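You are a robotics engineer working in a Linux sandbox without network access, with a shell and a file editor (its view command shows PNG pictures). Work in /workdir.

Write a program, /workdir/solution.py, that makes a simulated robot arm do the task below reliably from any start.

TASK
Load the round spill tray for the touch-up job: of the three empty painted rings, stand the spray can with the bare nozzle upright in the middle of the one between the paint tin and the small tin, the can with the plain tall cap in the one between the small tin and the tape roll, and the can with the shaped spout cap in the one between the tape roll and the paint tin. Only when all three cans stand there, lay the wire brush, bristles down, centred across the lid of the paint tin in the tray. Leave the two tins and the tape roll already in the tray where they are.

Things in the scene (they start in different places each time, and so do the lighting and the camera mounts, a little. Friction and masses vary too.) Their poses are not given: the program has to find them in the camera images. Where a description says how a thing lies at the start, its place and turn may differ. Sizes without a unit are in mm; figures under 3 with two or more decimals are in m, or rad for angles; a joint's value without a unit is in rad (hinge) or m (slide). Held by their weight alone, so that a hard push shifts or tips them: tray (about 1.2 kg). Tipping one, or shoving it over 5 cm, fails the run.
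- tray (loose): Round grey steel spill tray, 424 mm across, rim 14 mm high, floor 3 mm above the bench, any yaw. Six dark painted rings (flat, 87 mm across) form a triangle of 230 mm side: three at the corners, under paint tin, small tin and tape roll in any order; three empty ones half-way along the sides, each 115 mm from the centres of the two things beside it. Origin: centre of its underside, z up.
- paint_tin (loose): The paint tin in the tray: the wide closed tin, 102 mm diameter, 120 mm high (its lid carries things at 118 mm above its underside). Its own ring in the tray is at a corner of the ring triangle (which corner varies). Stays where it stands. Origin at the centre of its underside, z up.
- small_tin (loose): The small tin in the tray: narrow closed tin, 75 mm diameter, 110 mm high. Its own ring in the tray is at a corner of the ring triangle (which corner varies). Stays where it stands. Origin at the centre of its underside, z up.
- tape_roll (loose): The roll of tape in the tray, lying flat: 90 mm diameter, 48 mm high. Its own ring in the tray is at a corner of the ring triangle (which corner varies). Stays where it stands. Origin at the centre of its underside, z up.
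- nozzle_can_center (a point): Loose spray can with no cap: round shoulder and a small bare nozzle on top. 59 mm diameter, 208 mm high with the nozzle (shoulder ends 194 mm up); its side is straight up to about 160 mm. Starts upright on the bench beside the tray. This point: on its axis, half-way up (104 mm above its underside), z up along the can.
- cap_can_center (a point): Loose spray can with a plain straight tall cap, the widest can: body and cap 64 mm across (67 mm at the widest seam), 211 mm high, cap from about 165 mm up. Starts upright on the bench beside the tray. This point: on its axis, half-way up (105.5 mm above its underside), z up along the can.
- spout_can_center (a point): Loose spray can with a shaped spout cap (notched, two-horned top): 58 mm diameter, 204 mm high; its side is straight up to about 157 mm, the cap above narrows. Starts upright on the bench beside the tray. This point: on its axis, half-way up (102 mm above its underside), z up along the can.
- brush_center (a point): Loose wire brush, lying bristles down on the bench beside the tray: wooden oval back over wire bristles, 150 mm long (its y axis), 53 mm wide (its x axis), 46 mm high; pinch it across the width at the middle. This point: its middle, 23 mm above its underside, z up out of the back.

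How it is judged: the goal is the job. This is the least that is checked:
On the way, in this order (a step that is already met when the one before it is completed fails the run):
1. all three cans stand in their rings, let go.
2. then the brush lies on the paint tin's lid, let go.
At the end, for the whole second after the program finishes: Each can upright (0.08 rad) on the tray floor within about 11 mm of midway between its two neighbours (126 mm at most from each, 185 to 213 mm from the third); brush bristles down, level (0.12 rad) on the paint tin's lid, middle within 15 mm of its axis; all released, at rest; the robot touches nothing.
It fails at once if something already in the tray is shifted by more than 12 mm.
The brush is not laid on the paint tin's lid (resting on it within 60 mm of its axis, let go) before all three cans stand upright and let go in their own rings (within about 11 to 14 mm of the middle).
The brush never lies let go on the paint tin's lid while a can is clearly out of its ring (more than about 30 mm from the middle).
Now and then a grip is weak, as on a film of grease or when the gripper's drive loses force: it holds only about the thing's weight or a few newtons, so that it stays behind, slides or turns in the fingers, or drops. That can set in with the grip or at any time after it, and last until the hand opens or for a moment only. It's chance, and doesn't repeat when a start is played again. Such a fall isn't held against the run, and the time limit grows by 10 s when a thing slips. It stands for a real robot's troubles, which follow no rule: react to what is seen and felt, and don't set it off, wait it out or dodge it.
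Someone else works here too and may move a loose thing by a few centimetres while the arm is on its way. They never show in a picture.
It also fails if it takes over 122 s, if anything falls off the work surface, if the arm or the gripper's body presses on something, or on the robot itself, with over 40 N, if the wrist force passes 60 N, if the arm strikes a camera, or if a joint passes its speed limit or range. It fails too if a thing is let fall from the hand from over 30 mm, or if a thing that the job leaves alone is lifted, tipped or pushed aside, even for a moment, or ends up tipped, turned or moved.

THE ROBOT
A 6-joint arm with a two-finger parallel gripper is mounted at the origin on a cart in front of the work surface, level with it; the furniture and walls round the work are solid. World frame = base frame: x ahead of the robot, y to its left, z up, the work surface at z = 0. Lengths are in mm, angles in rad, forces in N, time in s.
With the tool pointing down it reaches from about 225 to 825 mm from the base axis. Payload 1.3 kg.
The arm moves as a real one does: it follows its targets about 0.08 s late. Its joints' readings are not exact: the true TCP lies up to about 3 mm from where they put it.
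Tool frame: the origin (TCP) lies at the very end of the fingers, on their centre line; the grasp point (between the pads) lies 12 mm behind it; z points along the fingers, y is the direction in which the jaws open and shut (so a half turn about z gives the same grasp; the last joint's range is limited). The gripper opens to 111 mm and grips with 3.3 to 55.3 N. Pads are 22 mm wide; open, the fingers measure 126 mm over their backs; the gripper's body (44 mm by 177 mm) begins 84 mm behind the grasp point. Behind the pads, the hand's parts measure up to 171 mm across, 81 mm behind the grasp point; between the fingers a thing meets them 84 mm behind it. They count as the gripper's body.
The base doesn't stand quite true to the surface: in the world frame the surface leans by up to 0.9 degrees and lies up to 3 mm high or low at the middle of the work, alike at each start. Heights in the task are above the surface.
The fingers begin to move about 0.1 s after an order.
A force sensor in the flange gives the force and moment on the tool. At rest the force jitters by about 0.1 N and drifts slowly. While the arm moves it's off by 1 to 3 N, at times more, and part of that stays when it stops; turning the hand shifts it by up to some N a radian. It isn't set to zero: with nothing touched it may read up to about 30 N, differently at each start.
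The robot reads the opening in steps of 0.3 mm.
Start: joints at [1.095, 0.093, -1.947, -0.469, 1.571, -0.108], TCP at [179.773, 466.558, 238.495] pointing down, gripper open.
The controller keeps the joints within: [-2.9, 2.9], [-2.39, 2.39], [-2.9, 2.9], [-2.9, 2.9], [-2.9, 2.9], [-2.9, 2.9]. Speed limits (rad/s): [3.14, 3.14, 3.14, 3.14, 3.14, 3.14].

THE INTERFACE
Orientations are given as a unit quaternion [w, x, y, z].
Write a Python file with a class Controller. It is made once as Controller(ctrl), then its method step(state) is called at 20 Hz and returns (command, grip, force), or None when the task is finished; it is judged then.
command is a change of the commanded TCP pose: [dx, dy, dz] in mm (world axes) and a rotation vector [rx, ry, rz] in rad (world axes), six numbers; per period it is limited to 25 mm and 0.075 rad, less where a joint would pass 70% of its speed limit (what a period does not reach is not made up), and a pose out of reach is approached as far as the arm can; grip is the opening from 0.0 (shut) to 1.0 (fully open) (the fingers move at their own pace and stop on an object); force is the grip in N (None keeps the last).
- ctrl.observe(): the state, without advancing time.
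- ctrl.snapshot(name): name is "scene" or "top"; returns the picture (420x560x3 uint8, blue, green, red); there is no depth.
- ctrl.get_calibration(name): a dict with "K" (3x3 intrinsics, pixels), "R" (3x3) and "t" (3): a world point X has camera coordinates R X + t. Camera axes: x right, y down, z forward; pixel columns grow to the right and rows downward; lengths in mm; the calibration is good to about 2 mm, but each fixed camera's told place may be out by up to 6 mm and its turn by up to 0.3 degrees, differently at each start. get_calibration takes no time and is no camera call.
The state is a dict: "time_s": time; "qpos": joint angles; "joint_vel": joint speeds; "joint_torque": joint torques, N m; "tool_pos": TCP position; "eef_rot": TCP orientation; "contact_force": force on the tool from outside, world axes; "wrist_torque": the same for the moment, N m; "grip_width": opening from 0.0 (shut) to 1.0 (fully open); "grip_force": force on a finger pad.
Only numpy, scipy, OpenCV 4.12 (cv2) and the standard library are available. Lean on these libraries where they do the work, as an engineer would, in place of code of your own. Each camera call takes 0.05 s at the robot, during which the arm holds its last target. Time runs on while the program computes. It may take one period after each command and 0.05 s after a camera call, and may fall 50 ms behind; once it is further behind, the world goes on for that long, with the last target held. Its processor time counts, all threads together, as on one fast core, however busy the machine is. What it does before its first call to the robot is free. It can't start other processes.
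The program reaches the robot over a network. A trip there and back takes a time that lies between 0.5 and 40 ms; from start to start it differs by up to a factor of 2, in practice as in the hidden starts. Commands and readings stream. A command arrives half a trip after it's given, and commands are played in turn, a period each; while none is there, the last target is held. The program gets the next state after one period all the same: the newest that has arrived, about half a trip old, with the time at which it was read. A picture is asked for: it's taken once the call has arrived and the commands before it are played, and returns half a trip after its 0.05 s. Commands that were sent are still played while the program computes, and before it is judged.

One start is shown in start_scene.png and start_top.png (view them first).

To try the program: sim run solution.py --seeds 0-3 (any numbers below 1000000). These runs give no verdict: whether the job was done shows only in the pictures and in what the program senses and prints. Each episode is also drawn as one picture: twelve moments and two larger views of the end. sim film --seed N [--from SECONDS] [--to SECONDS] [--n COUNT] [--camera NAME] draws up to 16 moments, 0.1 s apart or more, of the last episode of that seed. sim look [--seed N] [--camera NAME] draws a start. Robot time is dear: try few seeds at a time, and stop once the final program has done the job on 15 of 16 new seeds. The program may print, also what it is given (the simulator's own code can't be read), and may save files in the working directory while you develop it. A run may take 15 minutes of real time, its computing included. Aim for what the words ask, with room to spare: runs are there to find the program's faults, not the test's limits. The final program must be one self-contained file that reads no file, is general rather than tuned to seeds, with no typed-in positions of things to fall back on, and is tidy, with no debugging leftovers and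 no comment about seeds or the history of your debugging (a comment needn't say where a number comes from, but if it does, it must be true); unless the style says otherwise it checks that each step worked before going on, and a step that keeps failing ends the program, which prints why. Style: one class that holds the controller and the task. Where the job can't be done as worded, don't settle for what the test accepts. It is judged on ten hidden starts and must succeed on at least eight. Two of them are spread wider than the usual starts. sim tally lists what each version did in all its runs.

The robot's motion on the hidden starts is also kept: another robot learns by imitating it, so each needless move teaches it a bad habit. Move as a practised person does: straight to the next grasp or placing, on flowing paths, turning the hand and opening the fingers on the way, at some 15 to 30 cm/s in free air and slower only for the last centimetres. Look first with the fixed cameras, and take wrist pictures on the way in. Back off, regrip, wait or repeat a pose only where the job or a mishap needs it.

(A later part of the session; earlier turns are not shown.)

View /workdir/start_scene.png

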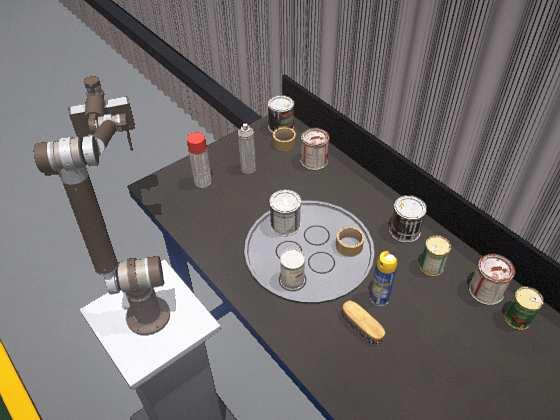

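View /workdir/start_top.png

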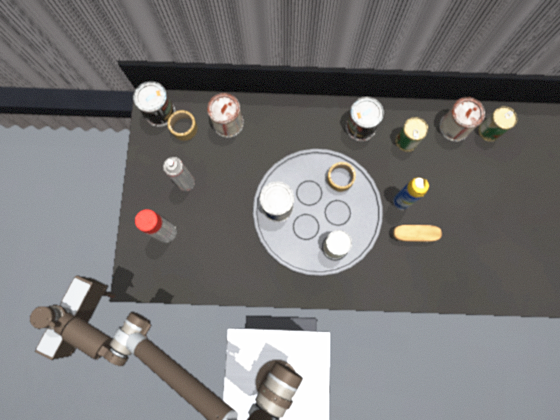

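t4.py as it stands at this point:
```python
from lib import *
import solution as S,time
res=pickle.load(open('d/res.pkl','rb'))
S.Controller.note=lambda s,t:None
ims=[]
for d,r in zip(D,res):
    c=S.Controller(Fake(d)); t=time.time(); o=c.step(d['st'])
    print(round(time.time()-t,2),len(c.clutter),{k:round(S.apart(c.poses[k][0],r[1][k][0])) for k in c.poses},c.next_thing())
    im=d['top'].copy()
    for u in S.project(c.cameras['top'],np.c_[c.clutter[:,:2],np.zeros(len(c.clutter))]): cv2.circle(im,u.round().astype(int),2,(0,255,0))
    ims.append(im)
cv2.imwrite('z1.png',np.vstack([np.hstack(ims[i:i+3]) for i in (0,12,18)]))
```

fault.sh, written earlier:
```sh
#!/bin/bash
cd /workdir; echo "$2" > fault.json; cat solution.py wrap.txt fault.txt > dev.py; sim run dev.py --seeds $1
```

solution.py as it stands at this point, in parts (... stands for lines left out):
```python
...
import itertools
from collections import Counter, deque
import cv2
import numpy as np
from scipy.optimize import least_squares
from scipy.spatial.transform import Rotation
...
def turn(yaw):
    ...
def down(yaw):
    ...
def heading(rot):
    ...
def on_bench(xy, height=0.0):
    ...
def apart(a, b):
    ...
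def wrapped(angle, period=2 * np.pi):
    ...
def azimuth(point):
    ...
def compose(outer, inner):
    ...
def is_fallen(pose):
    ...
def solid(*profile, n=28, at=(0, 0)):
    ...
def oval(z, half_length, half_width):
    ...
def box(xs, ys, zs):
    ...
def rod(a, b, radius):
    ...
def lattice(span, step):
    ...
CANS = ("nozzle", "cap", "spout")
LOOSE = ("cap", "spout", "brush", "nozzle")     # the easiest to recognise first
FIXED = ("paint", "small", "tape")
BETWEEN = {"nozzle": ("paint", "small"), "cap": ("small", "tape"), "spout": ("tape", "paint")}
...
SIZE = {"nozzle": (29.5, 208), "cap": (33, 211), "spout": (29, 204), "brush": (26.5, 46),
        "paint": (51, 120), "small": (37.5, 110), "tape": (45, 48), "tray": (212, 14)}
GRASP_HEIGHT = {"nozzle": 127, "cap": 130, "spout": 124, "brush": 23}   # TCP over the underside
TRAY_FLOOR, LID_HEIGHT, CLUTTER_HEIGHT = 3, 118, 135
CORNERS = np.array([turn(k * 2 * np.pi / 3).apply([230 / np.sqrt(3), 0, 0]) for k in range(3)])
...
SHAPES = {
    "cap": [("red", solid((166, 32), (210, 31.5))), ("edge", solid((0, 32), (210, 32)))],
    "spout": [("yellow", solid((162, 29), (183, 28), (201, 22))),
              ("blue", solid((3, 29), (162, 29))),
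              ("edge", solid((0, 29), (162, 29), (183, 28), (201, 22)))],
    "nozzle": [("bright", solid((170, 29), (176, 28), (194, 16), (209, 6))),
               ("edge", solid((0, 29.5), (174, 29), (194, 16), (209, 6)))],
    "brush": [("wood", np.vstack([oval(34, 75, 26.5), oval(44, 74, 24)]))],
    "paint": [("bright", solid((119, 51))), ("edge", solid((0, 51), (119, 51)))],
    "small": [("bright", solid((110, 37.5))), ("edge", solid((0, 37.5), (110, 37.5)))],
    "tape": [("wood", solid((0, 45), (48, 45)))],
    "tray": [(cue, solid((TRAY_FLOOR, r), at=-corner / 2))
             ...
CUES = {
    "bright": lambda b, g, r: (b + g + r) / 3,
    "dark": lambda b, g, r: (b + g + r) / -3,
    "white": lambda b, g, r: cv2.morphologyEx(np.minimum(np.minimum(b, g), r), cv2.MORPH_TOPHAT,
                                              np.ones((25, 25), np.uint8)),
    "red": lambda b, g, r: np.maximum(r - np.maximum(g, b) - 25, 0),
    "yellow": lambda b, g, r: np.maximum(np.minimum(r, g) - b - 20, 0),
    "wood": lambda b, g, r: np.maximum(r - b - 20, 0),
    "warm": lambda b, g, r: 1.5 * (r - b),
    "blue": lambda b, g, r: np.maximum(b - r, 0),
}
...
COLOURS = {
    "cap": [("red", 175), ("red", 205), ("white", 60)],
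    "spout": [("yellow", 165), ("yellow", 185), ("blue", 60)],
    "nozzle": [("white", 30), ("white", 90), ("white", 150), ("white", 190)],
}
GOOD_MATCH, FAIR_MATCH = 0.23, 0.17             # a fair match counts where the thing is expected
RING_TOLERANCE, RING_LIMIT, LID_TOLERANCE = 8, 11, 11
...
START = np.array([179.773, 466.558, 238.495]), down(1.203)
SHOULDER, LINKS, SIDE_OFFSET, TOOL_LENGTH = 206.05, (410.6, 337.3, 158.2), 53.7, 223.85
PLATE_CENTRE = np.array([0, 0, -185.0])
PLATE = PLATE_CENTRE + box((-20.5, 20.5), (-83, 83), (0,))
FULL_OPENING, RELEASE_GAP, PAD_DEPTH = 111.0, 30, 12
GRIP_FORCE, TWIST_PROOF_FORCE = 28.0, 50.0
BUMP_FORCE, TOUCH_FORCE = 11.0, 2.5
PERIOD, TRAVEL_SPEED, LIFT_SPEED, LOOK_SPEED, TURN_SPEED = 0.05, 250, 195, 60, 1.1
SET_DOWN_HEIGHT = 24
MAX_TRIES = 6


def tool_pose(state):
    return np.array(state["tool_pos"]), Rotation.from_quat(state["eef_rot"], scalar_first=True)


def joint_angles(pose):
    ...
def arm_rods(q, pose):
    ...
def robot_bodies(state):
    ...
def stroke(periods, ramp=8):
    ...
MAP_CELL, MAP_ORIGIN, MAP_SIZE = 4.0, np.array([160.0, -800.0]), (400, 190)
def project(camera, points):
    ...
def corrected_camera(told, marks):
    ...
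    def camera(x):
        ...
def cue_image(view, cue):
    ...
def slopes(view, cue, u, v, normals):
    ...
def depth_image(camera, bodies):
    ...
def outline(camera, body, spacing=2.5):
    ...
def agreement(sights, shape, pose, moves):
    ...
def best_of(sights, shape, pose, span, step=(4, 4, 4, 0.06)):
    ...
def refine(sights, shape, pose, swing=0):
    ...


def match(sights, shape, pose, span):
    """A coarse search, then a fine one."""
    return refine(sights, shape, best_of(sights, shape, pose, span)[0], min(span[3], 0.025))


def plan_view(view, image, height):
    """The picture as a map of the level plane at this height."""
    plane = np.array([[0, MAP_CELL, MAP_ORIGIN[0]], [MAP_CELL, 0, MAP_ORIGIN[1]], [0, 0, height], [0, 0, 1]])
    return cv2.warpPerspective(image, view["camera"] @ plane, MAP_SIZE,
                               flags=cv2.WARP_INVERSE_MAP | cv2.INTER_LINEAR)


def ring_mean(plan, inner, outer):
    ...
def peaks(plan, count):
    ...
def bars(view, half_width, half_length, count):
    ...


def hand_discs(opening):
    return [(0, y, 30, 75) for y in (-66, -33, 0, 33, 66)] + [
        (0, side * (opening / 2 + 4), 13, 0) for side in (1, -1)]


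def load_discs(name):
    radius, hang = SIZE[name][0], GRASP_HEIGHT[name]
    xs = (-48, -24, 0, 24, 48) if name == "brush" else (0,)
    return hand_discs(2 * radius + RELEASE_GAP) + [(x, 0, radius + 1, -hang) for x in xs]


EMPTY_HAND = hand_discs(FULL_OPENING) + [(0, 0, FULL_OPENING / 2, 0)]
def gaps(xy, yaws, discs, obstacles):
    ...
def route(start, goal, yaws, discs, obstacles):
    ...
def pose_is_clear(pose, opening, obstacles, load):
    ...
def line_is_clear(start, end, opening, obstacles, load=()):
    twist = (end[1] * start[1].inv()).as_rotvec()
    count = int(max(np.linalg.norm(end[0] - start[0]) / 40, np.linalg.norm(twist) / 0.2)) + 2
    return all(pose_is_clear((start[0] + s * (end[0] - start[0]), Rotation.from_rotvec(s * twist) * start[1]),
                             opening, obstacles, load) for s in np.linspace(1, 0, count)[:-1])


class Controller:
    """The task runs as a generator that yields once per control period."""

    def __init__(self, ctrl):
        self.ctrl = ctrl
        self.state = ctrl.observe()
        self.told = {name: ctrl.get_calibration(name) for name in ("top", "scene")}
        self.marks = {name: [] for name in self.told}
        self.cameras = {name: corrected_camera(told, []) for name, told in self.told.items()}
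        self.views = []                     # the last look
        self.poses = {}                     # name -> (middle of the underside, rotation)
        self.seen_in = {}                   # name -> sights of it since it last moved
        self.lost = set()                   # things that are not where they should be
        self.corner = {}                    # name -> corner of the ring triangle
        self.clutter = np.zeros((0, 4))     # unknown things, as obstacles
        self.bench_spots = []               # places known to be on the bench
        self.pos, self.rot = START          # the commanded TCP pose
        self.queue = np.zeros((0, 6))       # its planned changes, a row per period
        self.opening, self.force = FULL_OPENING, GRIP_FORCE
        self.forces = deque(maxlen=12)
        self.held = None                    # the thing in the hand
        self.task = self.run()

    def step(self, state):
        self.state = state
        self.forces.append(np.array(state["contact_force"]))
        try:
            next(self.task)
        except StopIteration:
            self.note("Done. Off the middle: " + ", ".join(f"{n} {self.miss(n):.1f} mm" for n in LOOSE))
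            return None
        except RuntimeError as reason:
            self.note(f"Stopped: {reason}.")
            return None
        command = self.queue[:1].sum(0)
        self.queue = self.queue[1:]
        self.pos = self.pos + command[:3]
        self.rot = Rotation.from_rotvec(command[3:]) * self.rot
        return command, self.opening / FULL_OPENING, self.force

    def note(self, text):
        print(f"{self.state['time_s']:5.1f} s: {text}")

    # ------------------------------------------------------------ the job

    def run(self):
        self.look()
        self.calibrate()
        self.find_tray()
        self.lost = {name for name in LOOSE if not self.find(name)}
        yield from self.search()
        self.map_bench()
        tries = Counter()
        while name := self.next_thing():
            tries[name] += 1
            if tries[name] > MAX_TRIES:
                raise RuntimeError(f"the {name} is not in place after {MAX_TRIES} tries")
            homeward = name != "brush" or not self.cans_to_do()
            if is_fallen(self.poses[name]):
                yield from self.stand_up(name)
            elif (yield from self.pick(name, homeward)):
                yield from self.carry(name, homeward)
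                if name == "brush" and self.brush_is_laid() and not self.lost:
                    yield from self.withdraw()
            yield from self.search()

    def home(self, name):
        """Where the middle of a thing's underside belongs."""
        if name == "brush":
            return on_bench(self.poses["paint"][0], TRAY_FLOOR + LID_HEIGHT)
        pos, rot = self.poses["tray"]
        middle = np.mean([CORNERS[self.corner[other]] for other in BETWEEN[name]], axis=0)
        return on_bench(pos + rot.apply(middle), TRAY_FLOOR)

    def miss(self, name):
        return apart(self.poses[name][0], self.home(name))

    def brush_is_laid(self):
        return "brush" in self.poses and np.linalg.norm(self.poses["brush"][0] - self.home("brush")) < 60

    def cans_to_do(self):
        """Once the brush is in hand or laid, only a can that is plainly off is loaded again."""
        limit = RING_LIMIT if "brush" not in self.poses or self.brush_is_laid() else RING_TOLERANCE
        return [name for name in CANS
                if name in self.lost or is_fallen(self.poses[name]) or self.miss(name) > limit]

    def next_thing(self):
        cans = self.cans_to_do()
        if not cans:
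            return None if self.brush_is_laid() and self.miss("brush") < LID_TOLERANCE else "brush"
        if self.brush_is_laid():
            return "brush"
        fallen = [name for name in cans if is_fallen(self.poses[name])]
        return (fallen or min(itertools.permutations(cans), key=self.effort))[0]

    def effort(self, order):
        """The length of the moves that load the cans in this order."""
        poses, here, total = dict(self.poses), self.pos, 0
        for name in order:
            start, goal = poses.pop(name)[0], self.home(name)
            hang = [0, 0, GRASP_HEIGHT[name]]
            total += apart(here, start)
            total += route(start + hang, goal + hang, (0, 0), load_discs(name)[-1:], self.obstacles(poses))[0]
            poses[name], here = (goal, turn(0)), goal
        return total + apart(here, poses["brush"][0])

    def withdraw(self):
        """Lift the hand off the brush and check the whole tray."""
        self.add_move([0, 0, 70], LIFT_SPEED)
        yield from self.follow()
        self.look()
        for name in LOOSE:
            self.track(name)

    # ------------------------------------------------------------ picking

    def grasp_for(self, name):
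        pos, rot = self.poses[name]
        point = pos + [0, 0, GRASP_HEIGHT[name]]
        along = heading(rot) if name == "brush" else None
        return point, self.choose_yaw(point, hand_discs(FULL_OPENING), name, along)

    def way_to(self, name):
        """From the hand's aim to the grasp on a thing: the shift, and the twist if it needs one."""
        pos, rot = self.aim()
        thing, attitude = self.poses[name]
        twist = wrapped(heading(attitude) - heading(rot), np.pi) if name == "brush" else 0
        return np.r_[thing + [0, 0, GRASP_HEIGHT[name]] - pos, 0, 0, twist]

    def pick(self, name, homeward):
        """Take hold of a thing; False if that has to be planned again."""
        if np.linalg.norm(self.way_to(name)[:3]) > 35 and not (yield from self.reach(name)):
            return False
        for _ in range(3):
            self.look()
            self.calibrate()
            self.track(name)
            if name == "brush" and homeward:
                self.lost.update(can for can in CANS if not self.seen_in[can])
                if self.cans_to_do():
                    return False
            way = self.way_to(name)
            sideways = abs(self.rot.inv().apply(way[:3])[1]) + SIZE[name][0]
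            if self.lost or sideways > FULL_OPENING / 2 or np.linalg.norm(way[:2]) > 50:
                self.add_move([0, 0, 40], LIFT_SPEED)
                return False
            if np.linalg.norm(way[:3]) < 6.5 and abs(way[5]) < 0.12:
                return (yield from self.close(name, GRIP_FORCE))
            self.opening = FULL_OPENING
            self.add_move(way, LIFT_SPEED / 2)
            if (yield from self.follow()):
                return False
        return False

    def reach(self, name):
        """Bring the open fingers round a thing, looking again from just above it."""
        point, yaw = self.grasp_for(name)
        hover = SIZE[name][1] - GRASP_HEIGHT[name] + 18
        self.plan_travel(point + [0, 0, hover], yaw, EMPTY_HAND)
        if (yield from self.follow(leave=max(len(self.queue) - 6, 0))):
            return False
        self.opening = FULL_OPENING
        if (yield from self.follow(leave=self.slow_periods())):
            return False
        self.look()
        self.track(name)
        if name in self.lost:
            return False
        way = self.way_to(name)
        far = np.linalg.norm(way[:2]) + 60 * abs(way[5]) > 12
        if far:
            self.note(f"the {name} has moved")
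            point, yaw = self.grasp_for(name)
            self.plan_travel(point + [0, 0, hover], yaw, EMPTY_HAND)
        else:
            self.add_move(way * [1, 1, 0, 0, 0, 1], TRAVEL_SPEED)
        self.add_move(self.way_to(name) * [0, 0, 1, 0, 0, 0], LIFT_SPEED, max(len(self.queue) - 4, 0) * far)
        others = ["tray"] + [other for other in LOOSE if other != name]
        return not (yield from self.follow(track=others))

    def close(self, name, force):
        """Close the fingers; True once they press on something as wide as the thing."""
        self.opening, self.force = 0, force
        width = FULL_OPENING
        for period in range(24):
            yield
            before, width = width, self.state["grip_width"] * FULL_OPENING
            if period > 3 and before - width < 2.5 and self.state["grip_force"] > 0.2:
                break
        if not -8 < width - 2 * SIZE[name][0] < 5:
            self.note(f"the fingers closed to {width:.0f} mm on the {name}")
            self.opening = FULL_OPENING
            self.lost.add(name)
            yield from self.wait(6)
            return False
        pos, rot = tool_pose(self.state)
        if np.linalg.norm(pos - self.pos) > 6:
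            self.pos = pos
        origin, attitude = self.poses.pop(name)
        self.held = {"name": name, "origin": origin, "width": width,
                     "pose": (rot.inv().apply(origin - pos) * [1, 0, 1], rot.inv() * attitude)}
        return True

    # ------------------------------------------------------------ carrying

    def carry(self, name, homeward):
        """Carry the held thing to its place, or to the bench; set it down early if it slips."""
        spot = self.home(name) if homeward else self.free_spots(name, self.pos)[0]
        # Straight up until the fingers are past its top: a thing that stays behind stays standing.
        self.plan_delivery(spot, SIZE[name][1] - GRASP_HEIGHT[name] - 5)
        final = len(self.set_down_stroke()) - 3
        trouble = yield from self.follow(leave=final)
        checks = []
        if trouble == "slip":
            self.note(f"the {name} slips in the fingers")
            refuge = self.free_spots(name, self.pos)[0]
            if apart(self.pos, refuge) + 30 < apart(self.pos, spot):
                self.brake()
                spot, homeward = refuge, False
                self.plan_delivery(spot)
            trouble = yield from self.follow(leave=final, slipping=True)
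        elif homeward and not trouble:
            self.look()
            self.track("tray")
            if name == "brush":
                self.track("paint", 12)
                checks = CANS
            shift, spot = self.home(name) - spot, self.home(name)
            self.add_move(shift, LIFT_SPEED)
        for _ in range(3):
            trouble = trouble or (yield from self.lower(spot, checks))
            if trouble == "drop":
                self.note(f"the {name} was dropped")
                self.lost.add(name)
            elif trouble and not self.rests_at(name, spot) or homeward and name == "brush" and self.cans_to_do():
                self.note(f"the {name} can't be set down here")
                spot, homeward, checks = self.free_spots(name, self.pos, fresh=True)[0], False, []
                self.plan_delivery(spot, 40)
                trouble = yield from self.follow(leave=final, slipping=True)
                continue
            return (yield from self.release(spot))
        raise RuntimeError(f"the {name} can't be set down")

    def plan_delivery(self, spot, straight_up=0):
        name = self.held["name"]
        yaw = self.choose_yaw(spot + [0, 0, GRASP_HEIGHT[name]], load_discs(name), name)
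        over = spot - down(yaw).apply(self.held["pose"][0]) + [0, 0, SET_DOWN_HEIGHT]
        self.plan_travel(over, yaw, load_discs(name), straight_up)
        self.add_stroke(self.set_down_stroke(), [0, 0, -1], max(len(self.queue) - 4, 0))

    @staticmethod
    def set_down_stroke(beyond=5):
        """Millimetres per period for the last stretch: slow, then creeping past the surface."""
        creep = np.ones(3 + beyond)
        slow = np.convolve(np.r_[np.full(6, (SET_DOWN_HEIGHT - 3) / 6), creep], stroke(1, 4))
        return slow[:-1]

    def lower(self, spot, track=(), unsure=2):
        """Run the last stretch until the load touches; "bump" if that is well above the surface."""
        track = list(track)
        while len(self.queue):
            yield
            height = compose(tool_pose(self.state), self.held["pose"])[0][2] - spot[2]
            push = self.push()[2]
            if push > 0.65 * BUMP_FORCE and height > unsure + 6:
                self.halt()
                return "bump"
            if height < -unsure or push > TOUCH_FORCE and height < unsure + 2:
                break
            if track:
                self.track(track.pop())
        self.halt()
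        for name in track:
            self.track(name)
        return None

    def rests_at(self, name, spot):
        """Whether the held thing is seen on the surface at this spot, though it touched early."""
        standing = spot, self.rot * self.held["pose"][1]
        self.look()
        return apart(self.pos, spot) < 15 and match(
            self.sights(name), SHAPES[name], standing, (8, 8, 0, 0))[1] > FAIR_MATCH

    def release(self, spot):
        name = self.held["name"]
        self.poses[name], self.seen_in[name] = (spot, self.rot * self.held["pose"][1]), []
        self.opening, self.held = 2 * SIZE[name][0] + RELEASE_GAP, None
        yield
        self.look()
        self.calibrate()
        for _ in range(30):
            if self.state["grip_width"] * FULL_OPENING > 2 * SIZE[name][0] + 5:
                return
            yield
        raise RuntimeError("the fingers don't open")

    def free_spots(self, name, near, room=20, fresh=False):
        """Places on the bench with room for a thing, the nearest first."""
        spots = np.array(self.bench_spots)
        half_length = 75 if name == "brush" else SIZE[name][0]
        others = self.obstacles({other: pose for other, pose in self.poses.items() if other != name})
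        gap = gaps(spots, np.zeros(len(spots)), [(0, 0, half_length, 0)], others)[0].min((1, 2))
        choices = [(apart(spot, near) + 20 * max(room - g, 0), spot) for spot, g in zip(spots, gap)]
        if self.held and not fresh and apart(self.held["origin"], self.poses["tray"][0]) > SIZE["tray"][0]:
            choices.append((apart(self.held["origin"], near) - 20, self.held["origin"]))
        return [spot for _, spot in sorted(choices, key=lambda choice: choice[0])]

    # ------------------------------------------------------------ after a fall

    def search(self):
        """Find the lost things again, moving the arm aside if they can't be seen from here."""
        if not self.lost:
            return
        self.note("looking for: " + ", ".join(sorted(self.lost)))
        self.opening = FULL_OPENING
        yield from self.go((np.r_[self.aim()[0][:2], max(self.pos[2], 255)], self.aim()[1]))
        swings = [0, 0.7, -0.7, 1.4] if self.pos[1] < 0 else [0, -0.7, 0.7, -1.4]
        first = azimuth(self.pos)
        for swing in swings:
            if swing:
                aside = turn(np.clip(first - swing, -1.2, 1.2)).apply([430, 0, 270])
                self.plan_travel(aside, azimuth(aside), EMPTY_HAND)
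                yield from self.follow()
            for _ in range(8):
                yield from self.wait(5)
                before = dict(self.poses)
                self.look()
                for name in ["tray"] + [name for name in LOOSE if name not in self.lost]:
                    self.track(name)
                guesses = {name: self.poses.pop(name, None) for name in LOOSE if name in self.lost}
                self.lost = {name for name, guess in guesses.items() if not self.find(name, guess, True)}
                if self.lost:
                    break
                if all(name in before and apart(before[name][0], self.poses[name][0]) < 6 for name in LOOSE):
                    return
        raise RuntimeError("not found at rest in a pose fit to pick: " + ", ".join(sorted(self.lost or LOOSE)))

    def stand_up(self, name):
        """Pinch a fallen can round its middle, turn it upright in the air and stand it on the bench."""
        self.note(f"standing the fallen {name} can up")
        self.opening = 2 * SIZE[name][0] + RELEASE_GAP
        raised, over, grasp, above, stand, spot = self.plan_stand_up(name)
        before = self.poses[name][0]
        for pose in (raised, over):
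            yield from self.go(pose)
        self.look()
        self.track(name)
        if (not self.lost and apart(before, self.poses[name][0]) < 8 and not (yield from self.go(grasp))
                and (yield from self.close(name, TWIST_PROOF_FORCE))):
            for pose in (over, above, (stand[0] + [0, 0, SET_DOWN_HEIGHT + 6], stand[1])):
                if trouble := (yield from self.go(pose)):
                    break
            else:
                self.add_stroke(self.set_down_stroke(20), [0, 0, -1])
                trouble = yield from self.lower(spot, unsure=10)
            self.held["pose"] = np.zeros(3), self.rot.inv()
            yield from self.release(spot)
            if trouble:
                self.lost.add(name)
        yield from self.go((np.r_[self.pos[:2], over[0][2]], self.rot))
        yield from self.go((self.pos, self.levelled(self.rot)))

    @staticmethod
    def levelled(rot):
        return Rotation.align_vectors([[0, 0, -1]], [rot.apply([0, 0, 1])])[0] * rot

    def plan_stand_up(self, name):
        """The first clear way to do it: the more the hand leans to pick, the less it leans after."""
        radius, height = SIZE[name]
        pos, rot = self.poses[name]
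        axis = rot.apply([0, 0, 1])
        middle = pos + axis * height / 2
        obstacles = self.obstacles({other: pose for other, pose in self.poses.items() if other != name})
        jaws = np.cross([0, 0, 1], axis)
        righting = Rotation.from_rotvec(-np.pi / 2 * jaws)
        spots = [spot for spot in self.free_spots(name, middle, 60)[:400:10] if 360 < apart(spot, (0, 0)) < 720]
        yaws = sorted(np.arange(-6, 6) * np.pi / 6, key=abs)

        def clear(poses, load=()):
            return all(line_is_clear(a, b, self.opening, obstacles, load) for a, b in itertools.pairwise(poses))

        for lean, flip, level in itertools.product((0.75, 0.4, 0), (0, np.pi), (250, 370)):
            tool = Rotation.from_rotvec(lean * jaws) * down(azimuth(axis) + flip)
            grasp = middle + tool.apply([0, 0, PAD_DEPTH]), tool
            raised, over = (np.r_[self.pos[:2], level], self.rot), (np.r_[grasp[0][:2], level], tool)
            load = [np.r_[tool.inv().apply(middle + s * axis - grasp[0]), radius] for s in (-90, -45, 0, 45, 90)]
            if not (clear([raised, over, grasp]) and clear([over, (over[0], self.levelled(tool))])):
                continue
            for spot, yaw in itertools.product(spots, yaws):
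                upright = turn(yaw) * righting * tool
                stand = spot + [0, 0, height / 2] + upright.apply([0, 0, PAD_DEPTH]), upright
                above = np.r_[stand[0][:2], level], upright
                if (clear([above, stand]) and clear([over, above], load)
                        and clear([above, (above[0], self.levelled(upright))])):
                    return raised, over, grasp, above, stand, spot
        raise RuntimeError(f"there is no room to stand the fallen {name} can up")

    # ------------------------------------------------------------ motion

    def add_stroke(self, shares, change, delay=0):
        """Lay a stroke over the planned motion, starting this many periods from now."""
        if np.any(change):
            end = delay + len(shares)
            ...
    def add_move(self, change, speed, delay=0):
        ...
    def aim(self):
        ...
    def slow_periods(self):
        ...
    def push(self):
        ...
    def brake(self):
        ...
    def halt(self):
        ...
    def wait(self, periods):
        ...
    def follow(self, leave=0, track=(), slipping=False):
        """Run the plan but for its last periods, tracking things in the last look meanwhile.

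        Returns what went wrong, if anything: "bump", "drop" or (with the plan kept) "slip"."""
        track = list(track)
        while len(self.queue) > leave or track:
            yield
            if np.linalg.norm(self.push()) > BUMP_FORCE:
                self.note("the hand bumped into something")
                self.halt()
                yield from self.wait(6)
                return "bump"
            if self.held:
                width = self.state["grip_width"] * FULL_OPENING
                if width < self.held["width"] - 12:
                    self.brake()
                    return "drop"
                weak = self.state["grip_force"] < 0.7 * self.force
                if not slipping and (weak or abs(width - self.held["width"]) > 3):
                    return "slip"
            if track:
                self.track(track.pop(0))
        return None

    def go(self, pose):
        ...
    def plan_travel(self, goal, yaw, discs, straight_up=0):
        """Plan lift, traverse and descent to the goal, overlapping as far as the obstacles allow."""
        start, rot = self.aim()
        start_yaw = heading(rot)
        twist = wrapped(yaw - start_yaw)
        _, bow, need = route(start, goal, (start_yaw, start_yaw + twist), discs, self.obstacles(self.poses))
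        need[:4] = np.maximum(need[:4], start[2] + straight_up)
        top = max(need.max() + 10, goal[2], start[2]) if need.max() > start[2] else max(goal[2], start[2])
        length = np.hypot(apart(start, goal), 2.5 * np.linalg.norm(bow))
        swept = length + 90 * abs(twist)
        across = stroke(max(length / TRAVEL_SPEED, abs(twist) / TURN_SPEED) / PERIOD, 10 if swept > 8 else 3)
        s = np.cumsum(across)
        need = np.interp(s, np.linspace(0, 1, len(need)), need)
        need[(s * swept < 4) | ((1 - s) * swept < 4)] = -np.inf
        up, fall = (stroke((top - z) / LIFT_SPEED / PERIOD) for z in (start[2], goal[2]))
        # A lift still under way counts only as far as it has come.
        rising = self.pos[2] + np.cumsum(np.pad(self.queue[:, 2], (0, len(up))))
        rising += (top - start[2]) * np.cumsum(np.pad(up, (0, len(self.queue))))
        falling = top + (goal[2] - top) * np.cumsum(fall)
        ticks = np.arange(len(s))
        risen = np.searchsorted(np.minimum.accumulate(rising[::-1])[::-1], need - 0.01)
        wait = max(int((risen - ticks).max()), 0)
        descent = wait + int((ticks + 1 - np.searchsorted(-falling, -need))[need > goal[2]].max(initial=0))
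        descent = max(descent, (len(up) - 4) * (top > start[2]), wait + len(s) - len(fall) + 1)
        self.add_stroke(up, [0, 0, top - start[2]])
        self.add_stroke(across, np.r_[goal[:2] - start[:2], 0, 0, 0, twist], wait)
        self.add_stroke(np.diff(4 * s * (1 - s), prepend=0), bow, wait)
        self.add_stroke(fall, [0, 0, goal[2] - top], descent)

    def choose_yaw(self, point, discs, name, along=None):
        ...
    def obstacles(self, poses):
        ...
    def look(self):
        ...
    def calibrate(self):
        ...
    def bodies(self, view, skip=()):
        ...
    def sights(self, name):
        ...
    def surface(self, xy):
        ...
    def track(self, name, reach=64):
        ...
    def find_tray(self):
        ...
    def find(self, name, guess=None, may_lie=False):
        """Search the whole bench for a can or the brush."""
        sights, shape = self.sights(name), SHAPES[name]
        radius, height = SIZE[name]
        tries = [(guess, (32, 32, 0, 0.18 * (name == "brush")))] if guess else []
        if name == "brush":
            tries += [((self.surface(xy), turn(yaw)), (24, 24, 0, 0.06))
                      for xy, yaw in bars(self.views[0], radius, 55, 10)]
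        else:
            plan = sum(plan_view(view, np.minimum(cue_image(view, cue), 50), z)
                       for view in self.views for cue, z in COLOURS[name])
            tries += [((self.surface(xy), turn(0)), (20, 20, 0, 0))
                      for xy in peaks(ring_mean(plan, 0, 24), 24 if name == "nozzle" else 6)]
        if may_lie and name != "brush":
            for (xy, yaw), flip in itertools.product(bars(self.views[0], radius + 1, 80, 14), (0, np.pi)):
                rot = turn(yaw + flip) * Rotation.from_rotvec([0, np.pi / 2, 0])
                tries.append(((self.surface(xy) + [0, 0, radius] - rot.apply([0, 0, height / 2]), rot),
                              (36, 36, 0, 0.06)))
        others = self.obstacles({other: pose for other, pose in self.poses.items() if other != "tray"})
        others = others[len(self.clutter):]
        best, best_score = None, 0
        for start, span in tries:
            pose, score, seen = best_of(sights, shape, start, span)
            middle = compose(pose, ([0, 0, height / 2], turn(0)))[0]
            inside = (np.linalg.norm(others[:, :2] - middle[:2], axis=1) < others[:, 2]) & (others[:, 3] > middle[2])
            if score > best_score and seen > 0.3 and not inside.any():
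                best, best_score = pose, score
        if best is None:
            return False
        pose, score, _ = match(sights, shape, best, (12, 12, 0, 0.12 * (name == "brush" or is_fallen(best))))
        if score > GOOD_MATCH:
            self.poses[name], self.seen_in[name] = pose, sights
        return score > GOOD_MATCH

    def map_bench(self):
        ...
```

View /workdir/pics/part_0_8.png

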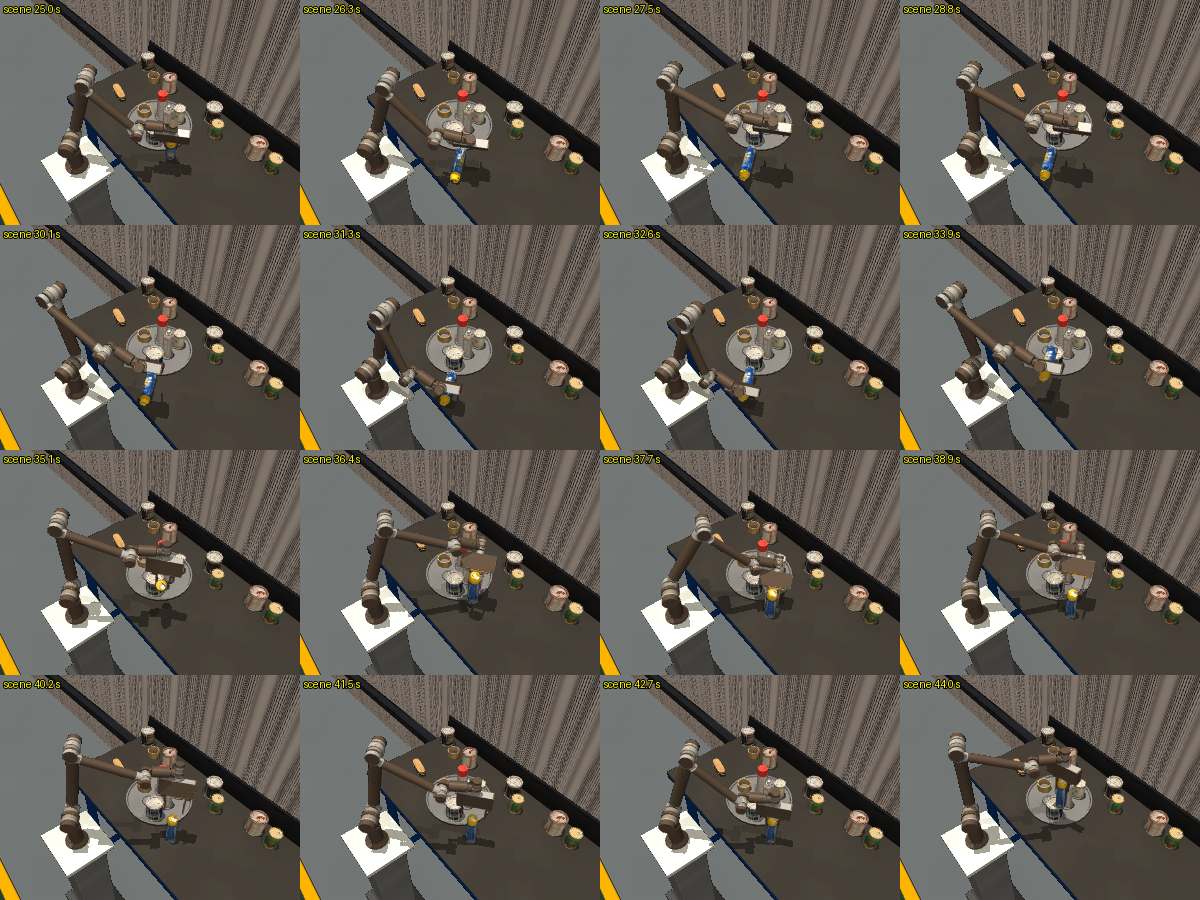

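```bash
cd /workdir; python3 - <<'E'
s=open('solution.py').read()
def rep(a,b):
    global s
    assert a in s,a
    s=s.replace(a,b)
def cut(a,b,new):
    global s
    i=s.index(a); j=s.index(b,i) if b else len(s); s=s[:i]+new+s[j:]
rep('''def load_discs(name):
    radius, hang = SIZE[name][0], GRASP_HEIGHT[name]''','''def load_discs(name, sag=0):
    radius, hang = SIZE[name][0], GRASP_HEIGHT[name] + sag''')
rep("SET_DOWN_HEIGHT = 24\n","SET_DOWN_HEIGHT, SLIP_ALLOWANCE = 24, 35\n")
cut('''            refuge = self.free_spots''','''        elif homeward and not trouble''','''            self.brake()
            refuge = self.free_spots(name, self.aim()[0])[0]
            if apart(self.pos, refuge) + 30 < apart(self.pos, spot):
                spot, homeward = refuge, False
            self.plan_delivery(spot, sag=SLIP_ALLOWANCE)
            trouble = yield from self.follow(leave=final, slipping=True)
''')
rep("self.plan_delivery(spot, 40)","self.plan_delivery(spot, 40, SLIP_ALLOWANCE)")
rep('''            elif trouble and not self.rests_at(name, spot) or homeward and name == "brush" and self.cans_to_do():''',
'''            elif (trouble and not self.rests_at(name, spot)) or (name == "brush" and homeward and self.cans_to_do()):''')
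cut("    def plan_delivery","    @staticmethod\n    def set_down",'''    def plan_delivery(self, spot, straight_up=0, sag=0):
        """Plan the way down onto a spot, for a load that may hang lower than it was gripped."""
        name = self.held["name"]
        yaw = self.choose_yaw(spot + [0, 0, GRASP_HEIGHT[name]], load_discs(name), name)
        over = spot - down(yaw).apply(self.held["pose"][0]) + [0, 0, SET_DOWN_HEIGHT]
        extra = np.clip(self.aim()[0][2] - over[2], 0, sag)
        self.plan_travel(over + [0, 0, extra], yaw, load_discs(name, sag), straight_up)
        self.add_move([0, 0, -extra], LIFT_SPEED / 2, max(len(self.queue) - 5, 0))
        self.add_stroke(self.set_down_stroke(), [0, 0, -1], max(len(self.queue) - 4, 0))

''')
rep('''        need[:4] = np.maximum(need[:4], start[2] + straight_up)
        top = max(need.max() + 10, goal[2], start[2]) if need.max() > start[2] else max(goal[2], start[2])
        length = np.hypot(apart(start, goal), 2.5 * np.linalg.norm(bow))
        swept = length + 90 * abs(twist)
        across = stroke(max(length / TRAVEL_SPEED, abs(twist) / TURN_SPEED) / PERIOD, 10 if swept > 8 else 3)
''','''        need[:4] = np.maximum(need[:4], start[2] + straight_up)
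        length = np.hypot(apart(start, goal), 2.5 * np.linalg.norm(bow))
        swept = length + 90 * abs(twist)
        short = swept < 16
        if short:
            need[:] = min(start[2], goal[2])
        top = max(start[2], goal[2], need.max() + 10 * (need.max() > start[2]))
        across = stroke(max(length / TRAVEL_SPEED, abs(twist) / TURN_SPEED) / PERIOD, 5 if short else 10)
''')
rep("GRASP_HEIGHT[name] + 18","GRASP_HEIGHT[name] + 23")
rep('''            total += apart(here, start)
''','''            total += apart(here, start) + 1e4 * any(apart(goal, pose[0]) < 80 for other, pose in poses.items()
                                                    if other in CANS)
''')
rep('''"""The length of the moves that load the cans in this order."""''','''"""The length of the moves that load the cans in this order, with no can in another's way."""''')
cut("        middle = pos + axis * height / 2\n","    # ------------------------------------------------------------ motion",'''        obstacles = self.obstacles({other: pose for other, pose in self.poses.items() if other != name})
        jaws = np.cross([0, 0, 1], axis)
        righting = Rotation.from_rotvec(-np.pi / 2 * jaws)
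        spots = [spot for spot in self.free_spots(name, pos, 60)[:300:12] if 360 < apart(spot, (0, 0)) < 720]
        yaws = sorted(np.arange(-6, 6) * np.pi / 6, key=abs)

        def clear(poses, load=()):
            return all(line_is_clear(a, b, self.opening, obstacles, load) for a, b in itertools.pairwise(poses))

        for hold, lean, level, flip in itertools.product((105, 140, 70), (0.75, 0.4, 0), (250, 370), (0, np.pi)):
            tool = Rotation.from_rotvec(lean * jaws) * down(azimuth(axis) + flip)
            grasp = pos + hold * axis + tool.apply([0, 0, PAD_DEPTH]), tool
            raised, over = (np.r_[self.pos[:2], level], self.rot), (np.r_[grasp[0][:2], level], tool)
            load = [np.r_[tool.inv().apply(pos + s * axis - grasp[0]), radius] for s in np.linspace(10, height, 5)]
            if not (clear([over, grasp]) and clear([raised, over, (over[0], self.levelled(tool))])):
                continue
            for spot, yaw in itertools.product(spots, yaws):
                upright = turn(yaw) * righting * tool
                stand = spot + [0, 0, hold] + upright.apply([0, 0, PAD_DEPTH]), upright
                above = np.r_[stand[0][:2], level], upright
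                if (clear([above, stand]) and clear([over, above], load)
                        and clear([above, (above[0], self.levelled(upright))])):
                    return raised, over, grasp, above, stand, spot
        raise RuntimeError(f"there is no room to stand the fallen {name} can up")

''')
rep('''        if score > GOOD_MATCH:
            self.poses[name], self.seen_in[name] = pose, sights
        return score > GOOD_MATCH
''','''        if score < GOOD_MATCH or (name == "brush" and not back_is_up(sights[0], pose)):
            return False
        self.poses[name], self.seen_in[name] = pose, sights
        return True
''')
rep('''def plan_view''','''def back_is_up(sight, pose):
    """Whether a brush at this pose shows wood, not bristles, over its back."""
    view, depths = sight
    points = pose[0] + pose[1].apply(box(np.linspace(-55, 55, 12), (-14, 0, 14), (44,)))
    u, v = project(view["camera"], points).T.astype(np.float32)[:, None]
    visible = cv2.remap(depths, u, v, cv2.INTER_NEAREST) > points @ view["camera"][2, :3] + view["camera"][2, 3]
    wood = cv2.remap(cue_image(view, "wood"), u, v, cv2.INTER_LINEAR) > 20
    return (wood & visible).sum() >= 0.85 * visible.sum()


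def plan_view''')
open('solution.py','w').write(s)

s=open('fault.txt').read()
s=s[:s.index("    def release")].replace("s._t0=s.state['time_s'] if f else None; s._f_=f","s._t0=s.state['time_s'] if f and f[0] in('weak','drop') else None; s._f_=f")+'''    def release(s,spot):
        s._t0=None
        f=getattr(s,'_f_',None); s._f_=None
        if f and f[0]=='ringtopple':
            name=s.held['name']; out=spot-s.poses['tray'][0]; sg=np.sign(s.rot.apply([1,0,0])@out)*f[1]
            s.add_move([0,0,14],100); yield from s.follow(slipping=True)
            yield from s.go((s.pos,s.rot*Rotation.from_rotvec([0,-0.42*sg,0]))); print('FAULT ringtopple',name)
            yield from super().release(spot); yield from s.wait(10); yield from s.go((s.pos+[0,0,100],s.levelled(s.rot))); return
        yield from super().release(spot)
    _r=0
    def follow(s,leave=0,track=(),slipping=False):
        if track:
            s._r+=1
            if 'r%d'%s._r in _F: print('FAULT offset'); s.add_move(s.rot.apply([0,_F['r%d'%s._r],0]),1000); s.queue[:,2]=np.roll(np.r_[s.queue[:,2]],0); z=s.queue[:,2].copy(); s.queue[:,2]=0; s.add_stroke(z,[0,0,1],5)
        return (yield from super().follow(leave,track,slipping))
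    def step(s,st):
        f=getattr(s,'_f_',None)
        on=s._t0 is not None and f[1]<st['time_s']-s._t0
        if on and f[0]=='drop':
            st=dict(st,grip_force=28.,grip_width=s.held['width']/111 if st['time_s']-s._t0<f[2] else 0.)
        r=super().step(st)
        if r is not None and on and s._t0 is not None:
            if f[0]=='weak' and st['time_s']-s._t0<f[2]: r=(r[0],r[1],3.3)
            if f[0]=='drop': r=(r[0],.85,r[2])
        return r
'''
open('fault.txt','w').write(s)
E
python3 t4.py | wc -l; ./fault.sh 9 '{"r1":35,"1":["drop",0.0,0.8],"2":["ringtopple",1],"4":["weak",1.3,9],"6":["weak",1.5,9]}';  ./fault.sh 10 '{"1":["ringtopple",-1],"3":["topple",-0.5],"5":["topple",0.5]}'
```

```text
24
seed 9: ran (64.94 s, 1.47 s of it while the program computed)
  peaks (forces smoothed over 0.04 s; joint_speed as a share of its limit): {'wrist_N': 11.99, 'joint_speed': 0.52}; upsets: ['nozzle_can was moved 22 mm at 19.5 s']
  printed:
    log 512618
    FAULT offset
      3.2 s: the hand bumped into something
      6.5 s: the cap was dropped
      6.5 s: looking for: cap
    FAULT ringtopple cap
     19.6 s: looking for: cap
     21.6 s: standing the fallen cap can up
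     47.2 s: the cap slips in the fingers
     61.1 s: the brush slips in the fingers
     63.5 s: Done. Off the middle: cap 2.4 mm, spout 4.3 mm, brush 3.0 mm, nozzle 2.7 mm
seed 9 drawn, picture: /workdir/pics/film_42_9.png
1 run
seed 10: ran (16.63 s, 1.06 s of it while the program computed)
  peaks (forces smoothed over 0.04 s; joint_speed as a share of its limit): {'wrist_N': 5.29, 'joint_speed': 0.24}
  printed:
    log 506785
    FAULT ringtopple spout
     12.9 s: looking for: spout
     15.1 s: standing the fallen spout can up
     15.1 s: Stopped: there is no room to stand the fallen spout can up.
seed 10 drawn, picture: /workdir/pics/film_43_10.png
1 run
```

View /workdir/pics/film_42_9.png

View /workdir/pics/film_43_10.png

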